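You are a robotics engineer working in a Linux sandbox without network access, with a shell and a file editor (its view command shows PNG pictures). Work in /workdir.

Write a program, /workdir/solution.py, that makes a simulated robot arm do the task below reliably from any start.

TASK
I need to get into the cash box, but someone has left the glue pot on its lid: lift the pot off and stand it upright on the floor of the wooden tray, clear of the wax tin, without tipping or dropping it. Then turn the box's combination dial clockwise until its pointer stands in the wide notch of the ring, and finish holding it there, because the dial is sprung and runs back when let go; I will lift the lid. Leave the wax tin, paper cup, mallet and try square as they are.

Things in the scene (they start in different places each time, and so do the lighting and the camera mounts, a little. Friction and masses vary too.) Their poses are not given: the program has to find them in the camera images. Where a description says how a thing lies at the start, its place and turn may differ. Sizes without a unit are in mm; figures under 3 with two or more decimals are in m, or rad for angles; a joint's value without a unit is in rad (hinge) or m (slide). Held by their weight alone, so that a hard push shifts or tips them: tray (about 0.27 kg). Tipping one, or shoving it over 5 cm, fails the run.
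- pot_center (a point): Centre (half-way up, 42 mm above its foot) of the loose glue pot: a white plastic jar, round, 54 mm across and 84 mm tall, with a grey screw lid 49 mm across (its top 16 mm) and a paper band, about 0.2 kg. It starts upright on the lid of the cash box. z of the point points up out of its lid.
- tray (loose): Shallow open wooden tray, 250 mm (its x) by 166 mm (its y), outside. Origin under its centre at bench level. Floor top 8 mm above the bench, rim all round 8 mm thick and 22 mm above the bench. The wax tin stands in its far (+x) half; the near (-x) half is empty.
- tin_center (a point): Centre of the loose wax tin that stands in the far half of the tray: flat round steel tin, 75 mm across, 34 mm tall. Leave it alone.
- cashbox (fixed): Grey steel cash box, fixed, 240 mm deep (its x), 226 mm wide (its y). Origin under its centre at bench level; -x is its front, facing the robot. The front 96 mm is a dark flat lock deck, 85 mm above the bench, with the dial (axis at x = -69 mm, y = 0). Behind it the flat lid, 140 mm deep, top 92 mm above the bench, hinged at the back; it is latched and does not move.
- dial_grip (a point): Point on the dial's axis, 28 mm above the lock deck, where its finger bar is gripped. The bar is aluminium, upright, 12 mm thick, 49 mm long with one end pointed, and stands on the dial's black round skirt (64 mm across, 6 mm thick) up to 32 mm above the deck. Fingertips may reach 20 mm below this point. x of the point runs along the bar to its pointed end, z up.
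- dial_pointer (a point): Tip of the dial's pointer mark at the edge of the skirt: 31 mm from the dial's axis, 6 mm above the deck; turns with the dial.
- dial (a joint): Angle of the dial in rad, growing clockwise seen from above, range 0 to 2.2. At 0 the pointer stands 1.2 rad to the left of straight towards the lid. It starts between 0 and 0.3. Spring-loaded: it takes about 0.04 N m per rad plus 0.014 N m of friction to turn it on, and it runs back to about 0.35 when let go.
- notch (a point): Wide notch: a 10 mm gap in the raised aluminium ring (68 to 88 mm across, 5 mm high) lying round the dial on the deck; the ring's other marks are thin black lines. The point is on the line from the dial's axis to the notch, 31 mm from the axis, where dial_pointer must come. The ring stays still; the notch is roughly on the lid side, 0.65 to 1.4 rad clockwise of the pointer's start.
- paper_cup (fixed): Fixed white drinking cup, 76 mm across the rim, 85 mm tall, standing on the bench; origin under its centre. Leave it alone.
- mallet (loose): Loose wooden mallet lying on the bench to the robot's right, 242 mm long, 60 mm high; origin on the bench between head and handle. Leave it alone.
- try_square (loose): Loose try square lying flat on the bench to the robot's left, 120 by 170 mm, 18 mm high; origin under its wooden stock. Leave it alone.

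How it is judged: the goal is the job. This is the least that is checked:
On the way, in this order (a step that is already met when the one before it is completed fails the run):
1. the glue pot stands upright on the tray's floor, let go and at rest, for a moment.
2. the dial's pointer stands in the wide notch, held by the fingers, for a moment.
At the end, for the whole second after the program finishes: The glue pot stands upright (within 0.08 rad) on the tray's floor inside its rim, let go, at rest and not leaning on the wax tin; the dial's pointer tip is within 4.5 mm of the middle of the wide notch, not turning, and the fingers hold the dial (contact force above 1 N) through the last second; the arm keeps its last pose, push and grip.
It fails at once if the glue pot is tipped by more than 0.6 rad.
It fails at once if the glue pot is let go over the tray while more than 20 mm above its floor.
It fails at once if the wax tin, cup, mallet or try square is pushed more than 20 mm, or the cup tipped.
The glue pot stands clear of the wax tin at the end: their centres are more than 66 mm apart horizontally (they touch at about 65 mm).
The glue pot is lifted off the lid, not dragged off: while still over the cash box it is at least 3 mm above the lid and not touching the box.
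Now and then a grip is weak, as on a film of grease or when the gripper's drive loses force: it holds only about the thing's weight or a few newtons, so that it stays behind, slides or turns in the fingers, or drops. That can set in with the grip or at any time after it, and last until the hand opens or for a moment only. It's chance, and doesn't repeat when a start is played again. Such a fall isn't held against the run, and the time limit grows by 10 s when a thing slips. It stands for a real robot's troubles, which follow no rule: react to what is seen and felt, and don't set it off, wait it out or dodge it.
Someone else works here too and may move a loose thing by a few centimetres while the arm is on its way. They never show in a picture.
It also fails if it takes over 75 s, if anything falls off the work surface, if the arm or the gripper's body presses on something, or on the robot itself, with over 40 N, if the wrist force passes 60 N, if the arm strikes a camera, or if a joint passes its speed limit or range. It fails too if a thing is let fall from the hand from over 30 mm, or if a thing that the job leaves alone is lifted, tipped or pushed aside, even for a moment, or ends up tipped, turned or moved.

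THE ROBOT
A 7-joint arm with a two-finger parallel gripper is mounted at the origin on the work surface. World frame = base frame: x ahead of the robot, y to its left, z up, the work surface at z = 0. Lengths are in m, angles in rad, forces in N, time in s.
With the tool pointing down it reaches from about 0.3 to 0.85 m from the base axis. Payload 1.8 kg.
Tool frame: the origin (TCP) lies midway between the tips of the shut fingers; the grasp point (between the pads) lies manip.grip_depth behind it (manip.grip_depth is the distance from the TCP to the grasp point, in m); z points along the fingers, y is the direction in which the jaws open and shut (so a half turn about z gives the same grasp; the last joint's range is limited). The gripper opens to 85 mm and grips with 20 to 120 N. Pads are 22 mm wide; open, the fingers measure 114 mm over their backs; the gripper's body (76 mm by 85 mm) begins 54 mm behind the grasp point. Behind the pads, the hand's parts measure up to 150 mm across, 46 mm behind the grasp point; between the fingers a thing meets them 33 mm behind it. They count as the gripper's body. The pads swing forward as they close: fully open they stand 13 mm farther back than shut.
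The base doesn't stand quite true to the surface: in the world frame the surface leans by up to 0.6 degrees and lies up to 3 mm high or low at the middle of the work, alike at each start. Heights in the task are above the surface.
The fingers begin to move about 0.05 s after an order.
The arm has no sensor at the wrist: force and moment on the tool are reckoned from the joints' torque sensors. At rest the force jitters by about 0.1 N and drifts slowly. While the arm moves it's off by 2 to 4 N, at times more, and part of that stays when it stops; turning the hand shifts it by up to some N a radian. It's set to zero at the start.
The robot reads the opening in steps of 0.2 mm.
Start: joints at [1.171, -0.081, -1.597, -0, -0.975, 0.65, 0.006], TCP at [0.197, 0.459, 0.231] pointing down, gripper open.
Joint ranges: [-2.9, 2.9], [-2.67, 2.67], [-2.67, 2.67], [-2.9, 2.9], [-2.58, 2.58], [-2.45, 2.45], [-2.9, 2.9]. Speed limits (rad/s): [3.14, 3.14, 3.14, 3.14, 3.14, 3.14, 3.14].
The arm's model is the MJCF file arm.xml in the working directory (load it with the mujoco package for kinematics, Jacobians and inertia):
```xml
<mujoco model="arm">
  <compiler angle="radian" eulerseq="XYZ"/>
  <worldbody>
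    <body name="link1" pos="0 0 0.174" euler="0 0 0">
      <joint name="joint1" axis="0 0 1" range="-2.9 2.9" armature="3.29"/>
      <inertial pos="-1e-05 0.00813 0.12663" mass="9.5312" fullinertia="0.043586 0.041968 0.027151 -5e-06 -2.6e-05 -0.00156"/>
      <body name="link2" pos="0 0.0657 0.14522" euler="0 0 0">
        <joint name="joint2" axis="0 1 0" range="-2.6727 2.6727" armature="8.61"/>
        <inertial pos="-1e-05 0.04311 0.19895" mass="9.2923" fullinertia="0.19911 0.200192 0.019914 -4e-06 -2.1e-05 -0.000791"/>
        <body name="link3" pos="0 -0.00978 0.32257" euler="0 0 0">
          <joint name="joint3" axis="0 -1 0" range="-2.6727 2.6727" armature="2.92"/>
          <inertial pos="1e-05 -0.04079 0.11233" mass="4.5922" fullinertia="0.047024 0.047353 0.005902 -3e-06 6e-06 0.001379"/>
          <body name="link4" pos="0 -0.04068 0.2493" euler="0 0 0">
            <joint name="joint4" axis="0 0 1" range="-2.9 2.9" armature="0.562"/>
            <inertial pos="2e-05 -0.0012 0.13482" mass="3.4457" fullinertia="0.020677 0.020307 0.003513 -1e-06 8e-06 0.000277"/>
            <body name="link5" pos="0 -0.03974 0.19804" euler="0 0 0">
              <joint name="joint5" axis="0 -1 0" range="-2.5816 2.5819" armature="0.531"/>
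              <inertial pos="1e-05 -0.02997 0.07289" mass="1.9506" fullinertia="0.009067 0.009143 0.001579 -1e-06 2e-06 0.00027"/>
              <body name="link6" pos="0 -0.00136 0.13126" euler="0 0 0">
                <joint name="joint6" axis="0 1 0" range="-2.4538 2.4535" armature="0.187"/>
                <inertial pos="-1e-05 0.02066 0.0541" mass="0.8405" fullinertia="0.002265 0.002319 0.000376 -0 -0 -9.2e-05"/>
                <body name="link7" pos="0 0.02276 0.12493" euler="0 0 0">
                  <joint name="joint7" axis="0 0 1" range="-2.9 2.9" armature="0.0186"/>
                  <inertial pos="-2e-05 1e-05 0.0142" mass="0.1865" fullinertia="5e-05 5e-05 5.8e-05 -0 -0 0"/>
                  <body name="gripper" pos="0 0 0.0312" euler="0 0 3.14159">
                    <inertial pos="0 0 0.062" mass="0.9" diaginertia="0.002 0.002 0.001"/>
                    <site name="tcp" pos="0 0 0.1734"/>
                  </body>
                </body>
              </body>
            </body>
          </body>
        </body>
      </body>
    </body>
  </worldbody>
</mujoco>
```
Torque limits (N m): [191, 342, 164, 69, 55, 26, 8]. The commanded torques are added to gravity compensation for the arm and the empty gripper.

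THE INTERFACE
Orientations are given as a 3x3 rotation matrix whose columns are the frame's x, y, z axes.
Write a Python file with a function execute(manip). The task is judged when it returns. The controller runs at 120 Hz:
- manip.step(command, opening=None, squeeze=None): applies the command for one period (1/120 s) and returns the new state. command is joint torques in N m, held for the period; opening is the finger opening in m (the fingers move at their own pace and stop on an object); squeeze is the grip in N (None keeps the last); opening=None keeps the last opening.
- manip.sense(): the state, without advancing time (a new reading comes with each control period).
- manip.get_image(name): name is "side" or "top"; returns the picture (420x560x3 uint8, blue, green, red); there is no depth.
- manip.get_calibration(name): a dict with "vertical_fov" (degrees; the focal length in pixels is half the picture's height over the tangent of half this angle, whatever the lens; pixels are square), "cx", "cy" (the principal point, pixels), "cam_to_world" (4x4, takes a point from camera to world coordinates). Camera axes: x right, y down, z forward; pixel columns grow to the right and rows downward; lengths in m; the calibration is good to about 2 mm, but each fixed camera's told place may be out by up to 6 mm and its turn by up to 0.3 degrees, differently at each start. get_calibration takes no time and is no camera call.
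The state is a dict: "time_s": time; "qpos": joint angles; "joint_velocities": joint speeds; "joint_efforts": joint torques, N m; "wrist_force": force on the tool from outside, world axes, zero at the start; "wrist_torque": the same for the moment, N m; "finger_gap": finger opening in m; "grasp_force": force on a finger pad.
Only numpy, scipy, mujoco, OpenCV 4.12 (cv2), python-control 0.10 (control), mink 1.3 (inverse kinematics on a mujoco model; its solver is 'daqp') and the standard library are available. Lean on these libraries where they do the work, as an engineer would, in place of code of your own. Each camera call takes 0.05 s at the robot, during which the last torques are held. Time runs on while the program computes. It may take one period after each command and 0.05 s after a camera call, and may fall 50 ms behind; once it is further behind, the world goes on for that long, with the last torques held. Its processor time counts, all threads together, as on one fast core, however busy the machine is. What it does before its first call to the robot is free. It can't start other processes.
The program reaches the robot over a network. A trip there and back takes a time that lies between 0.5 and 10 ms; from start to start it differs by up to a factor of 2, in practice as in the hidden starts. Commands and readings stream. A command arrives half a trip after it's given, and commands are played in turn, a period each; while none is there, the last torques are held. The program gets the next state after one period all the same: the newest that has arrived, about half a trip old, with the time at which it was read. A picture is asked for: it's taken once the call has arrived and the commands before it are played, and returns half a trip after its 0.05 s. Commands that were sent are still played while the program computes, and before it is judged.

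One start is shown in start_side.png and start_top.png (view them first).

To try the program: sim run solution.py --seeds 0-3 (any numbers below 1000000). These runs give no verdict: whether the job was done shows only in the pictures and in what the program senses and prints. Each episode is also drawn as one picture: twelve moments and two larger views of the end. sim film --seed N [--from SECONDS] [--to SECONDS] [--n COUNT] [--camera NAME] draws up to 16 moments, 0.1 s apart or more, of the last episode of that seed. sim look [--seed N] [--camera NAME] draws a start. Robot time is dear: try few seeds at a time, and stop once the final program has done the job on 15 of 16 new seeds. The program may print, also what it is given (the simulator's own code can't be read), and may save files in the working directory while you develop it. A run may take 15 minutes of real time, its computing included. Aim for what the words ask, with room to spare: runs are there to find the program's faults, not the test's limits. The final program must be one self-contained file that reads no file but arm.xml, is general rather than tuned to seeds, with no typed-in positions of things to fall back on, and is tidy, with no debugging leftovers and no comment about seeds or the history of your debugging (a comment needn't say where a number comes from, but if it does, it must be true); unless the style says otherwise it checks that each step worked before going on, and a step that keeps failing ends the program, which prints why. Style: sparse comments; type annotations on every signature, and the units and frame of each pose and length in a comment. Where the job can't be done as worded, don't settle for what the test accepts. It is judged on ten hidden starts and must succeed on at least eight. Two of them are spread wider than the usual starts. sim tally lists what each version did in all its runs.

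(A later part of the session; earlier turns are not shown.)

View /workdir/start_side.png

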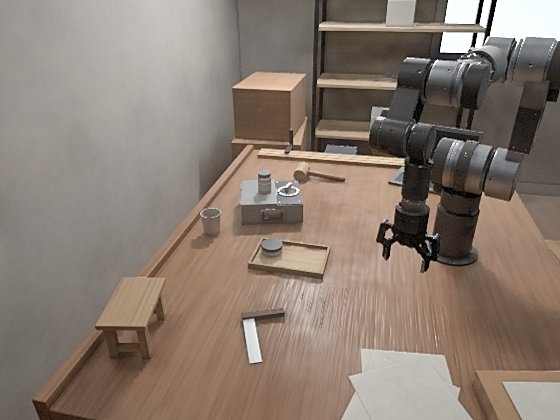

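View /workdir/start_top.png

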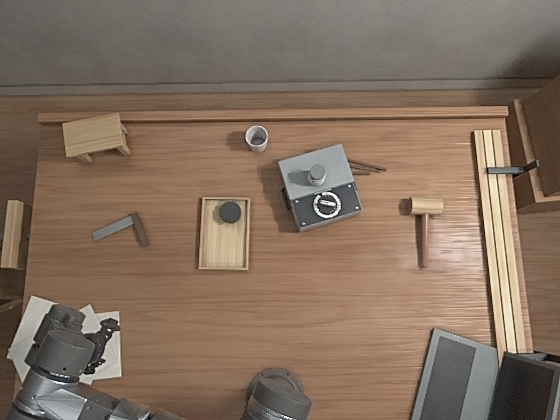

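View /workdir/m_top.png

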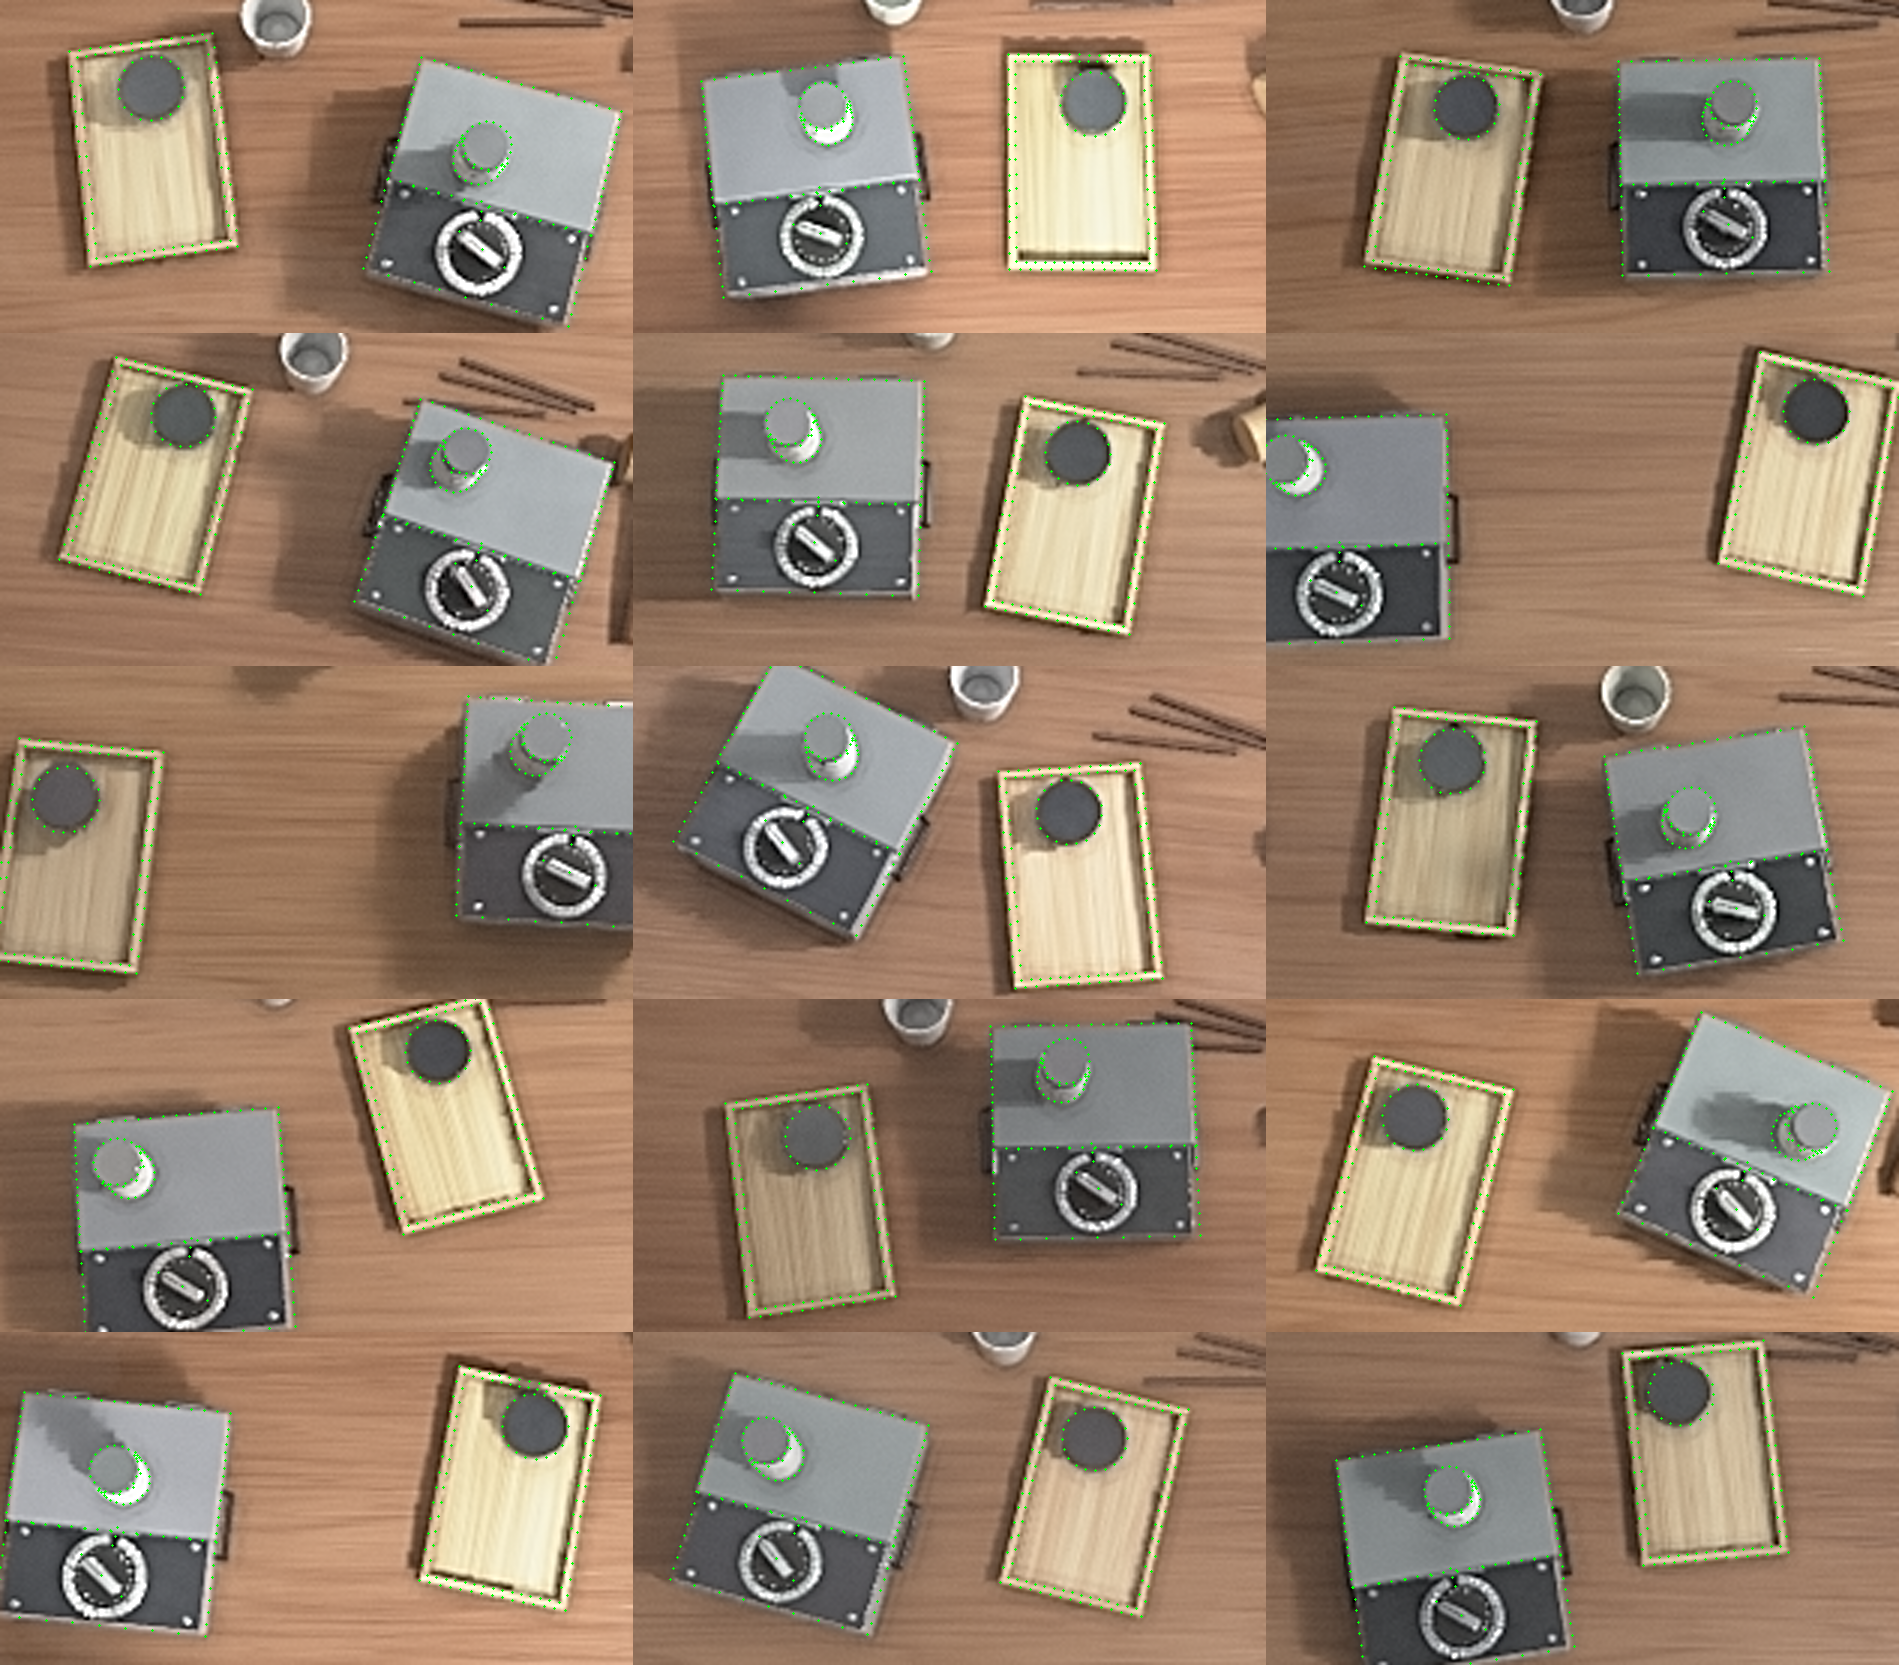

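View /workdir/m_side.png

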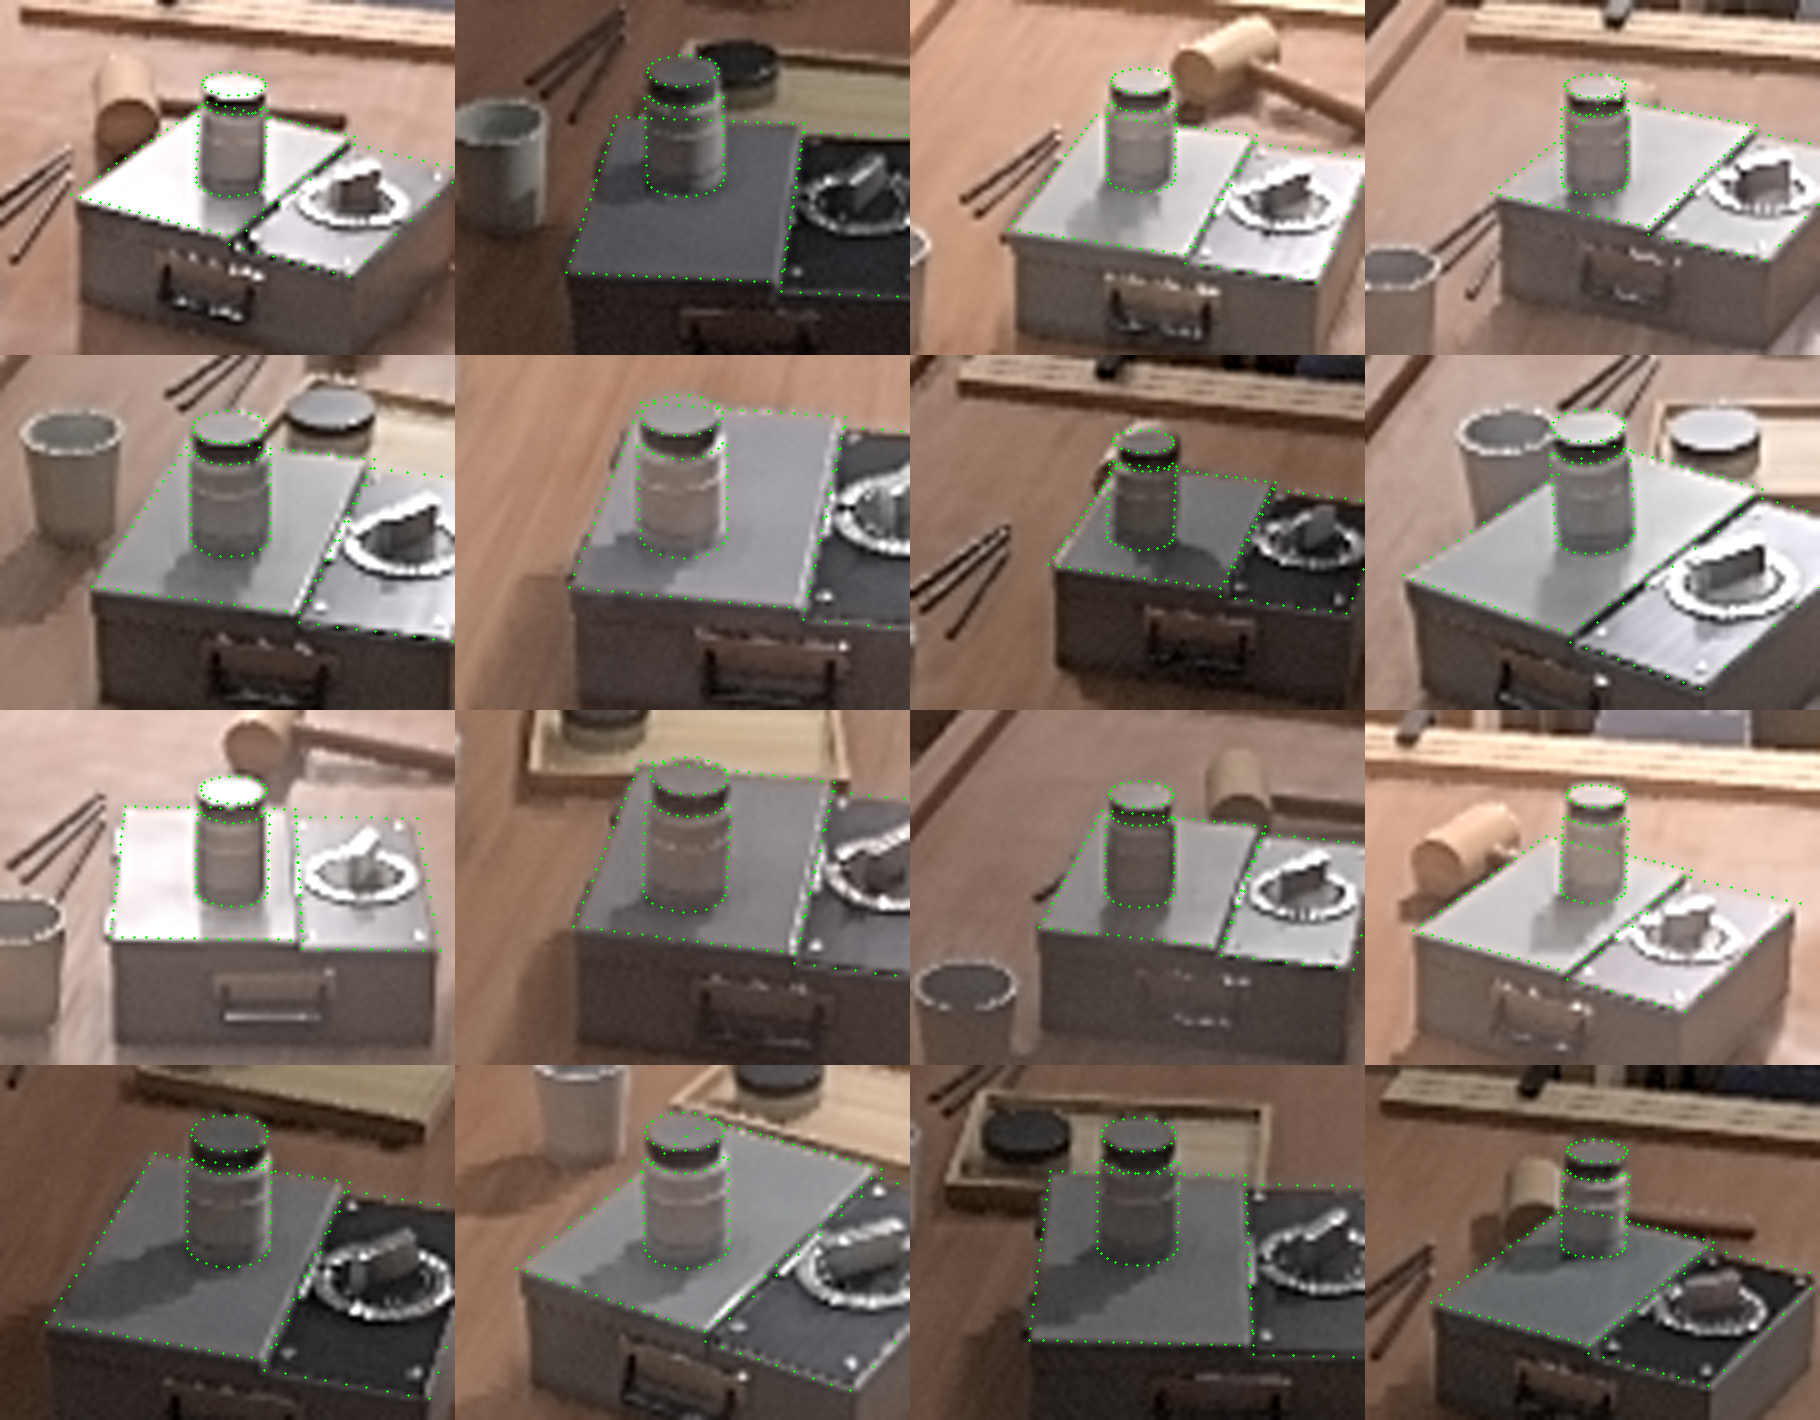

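```bash
cd /workdir; mkdir -p logs; cat > part_arm.py <<'E'


PERIOD = 1 / 120  # s
OPEN = 0.085  # m


def pointing_down(jaw_yaw: float) -> Rotation:
    """Tool orientation (world) with the fingers down and the jaws opening along the given yaw."""
    return Rotation.from_euler("xz", [np.pi, jaw_yaw + np.pi / 2])


class Arm:
    """Follows a TCP reference with inverse kinematics and an inertia-weighted joint PID."""

    STIFFNESS, DAMPING, INTEGRAL = 300.0, 28.0, 1200.0  # per unit of inertia

    def __init__(self, manip: Any) -> None:
        self.model = mujoco.MjModel.from_xml_path("arm.xml")
        self.model.opt.gravity[:] = 0
        self.data = mujoco.MjData(self.model)
        self.manip = manip
        self.state = manip.sense()
        self.reference = mink.Configuration(self.model, np.array(self.state["qpos"]))
        self.tool_task = mink.FrameTask("tcp", "site", position_cost=1.0, orientation_cost=0.5)
        self.posture_task = mink.PostureTask(self.model, cost=[1e-4, 1e-4, 1e-4, 1e-2, 1e-3, 1e-3, 1e-4], gain=0.02)
        self.posture_task.set_target(self.reference.q)
        self.limits = [mink.ConfigurationLimit(self.model, min_distance_from_limits=0.08),
                       mink.VelocityLimit(self.model, {f"joint{k}": 2.4 for k in range(1, 8)})]
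        start = self.reference.get_transform_frame_to_world("tcp", "site")
        self.position = start.translation()  # m, world: TCP reference
        self.rotation = Rotation.from_matrix(start.rotation().as_matrix())  # world
        self.speed = np.zeros(7)
        self.bias = np.zeros(7)
        self.opening, self.squeeze = OPEN, 40.0  # m, N

    def tcp(self) -> tuple[Array, Array]:
        """Measured TCP position (m) and rotation matrix, world frame."""
        return self.data.site("tcp").xpos.copy(), self.data.site("tcp").xmat.reshape(3, 3).copy()

    def step(self) -> None:
        self.tool_task.set_target(mink.SE3.from_rotation_and_translation(
            mink.SO3.from_matrix(self.rotation.as_matrix()), self.position))
        speed = mink.solve_ik(self.reference, [self.tool_task, self.posture_task], PERIOD, "daqp",
                              damping=1e-6, limits=self.limits)
        error = self.reference.q - self.state["qpos"]
        self.reference.integrate_inplace(speed, PERIOD)
        acceleration = np.clip((speed - self.speed) / PERIOD, -10, 10)
        self.speed = speed

        self.data.qpos[:], self.data.qvel[:] = self.state["qpos"], speed
        mujoco.mj_forward(self.model, self.data)
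        inertia = np.zeros((7, 7))
        mujoco.mj_fullM(self.model, inertia, self.data.qM)
        self.bias += inertia @ error * self.INTEGRAL * PERIOD
        feedback = self.STIFFNESS * error + self.DAMPING * (speed - self.state["joint_velocities"])
        torque = inertia @ (acceleration + feedback) + self.data.qfrc_bias + self.bias
        self.state = self.manip.step(torque, opening=self.opening, squeeze=self.squeeze)
        LOG(self, torque)

    def hold(self, seconds: float) -> None:
        for _ in range(round(seconds / PERIOD)):
            self.step()

    def move(self, position: Array, rotation: Rotation | None = None, speed: float = 0.35,
             stop: Callable[[], bool] | None = None) -> bool:
        start, turned_from = self.position, self.rotation
        turn = np.zeros(3) if rotation is None else (rotation * turned_from.inv()).as_rotvec()
        distance = np.linalg.norm(position - start)
        seconds = max(1.875 * distance / speed, 1.875 * np.linalg.norm(turn) / 1.6, np.sqrt(5.8 * distance / 1.5), 0.2)
        for t in np.linspace(0, 1, round(seconds / PERIOD) + 1)[1:]:
            share = t ** 3 * (10 - 15 * t + 6 * t ** 2)
            self.position = start + share * (position - start)
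            self.rotation = Rotation.from_rotvec(share * turn) * turned_from
            self.step()
        return True
E
cat > part_dbg.py <<'E'

import pickle, time, os
np.set_printoptions(precision=4, suppress=True, linewidth=200)
_L = {'rows': [], 'img': []}
def DBG(*a):
    t = _L['rows'][-1][0] if _L['rows'] else 0
    print(f'[{t:.2f}]', *[round(float(x), 4) if isinstance(x, (float, np.floating)) else x for x in a])
def LOG(arm, tq):
    s = arm.state
    _L['rows'].append(np.r_[s['time_s'], s['qpos'], arm.reference.q, s['joint_velocities'], tq, s['wrist_force'], s['wrist_torque'], s['finger_gap'], s['grasp_force'], arm.position, arm.tcp()[0], s['joint_efforts'], arm.speed])
def SAVE(manip):
    _L['cal'] = {n: manip.get_calibration(n) for n in ('top', 'side')}
    _L['rows'] = np.array(_L['rows'])
    name = 'logs/%d_%d.pkl' % (time.time(), _L['cal']['top']['cam_to_world'][0, 3] * 1e5)
    pickle.dump(_L, open(name, 'wb')); print(name)
E
cat > part_t.py <<'E'
def execute(manip):
    arm=Arm(manip)
    def snap(tag):
        for n in('top','side'):
            _L['img'].append((tag,n,manip.get_image(n),arm.tcp(),arm.state['finger_gap'])); arm.hold(.05)
    arm.hold(.3)
    top=View(Camera(manip.get_calibration('top')),manip.get_image('top'));snap('start')
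    box=find_box(top);arm.hold(.1);tray=find_tray(top);arm.hold(.1)
    spot=tray.free_spot()
    yaw=np.arctan2(spot[1],spot[0])
    R=Rotation.from_rotvec(-1.3*np.r_[heading(yaw+np.pi/2),0])*pointing_down(yaw+np.pi/2)
    DBG(arm.rotation.as_matrix())
    arm.move(np.r_[spot+0.05*heading(yaw),0.28],R,.5);arm.hold(.4);snap('open');DBG(arm.reference.q)
    arm.opening=0;arm.hold(1);snap('shut');arm.opening=OPEN
    arm.move(np.r_[to_world(box,np.array([.05,0])),0.22],pointing_down(0),.5);arm.hold(.5);snap('hover');DBG(arm.reference.q)
    arm.move(np.r_[spot,0.17]+[0,0,.05],None,.3);arm.move(np.r_[spot,0.09],None,.2);arm.hold(.3);snap('tray')
    arm.move(np.r_[spot,0.06],None,.03);arm.hold(.5)
    SAVE(manip)
E
cat part_vision.py part_arm.py part_dbg.py part_t.py > t.py
python - <<'E'
import mujoco,numpy as np
m=mujoco.MjModel.from_xml_path('arm.xml');d=mujoco.MjData(m);d.qpos[:]=[1.171,-0.081,-1.597,0,-0.975,0.65,0.006];mujoco.mj_forward(m,d);print(mujoco.__version__,d.site('tcp').xmat.reshape(3,3),mujoco.mj_fullM.__doc__)
exec(open('t.py').read())
print(pointing_down(1.171+np.pi/2).as_matrix())
E
```

```text
3.10.0 [[ 3.94748035e-01  9.18789386e-01  2.30678981e-04]
 [ 9.18789224e-01 -3.94748102e-01  5.45917067e-04]
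 [ 5.92642897e-04 -3.55432736e-06 -9.99999824e-01]] mj_fullM(m: mujoco._structs.MjModel, d: mujoco._structs.MjData, dst: typing.Annotated[numpy.typing.NDArray[numpy.float64], "[m, n]", "flags.writeable", "flags.c_contiguous"]) -> None

Convert sparse inertia matrix into full (i.e. dense) matrix.

[[-0.3892 -0.9211 -0.    ]
 [-0.9211  0.3892  0.    ]
 [ 0.      0.     -1.    ]]
```

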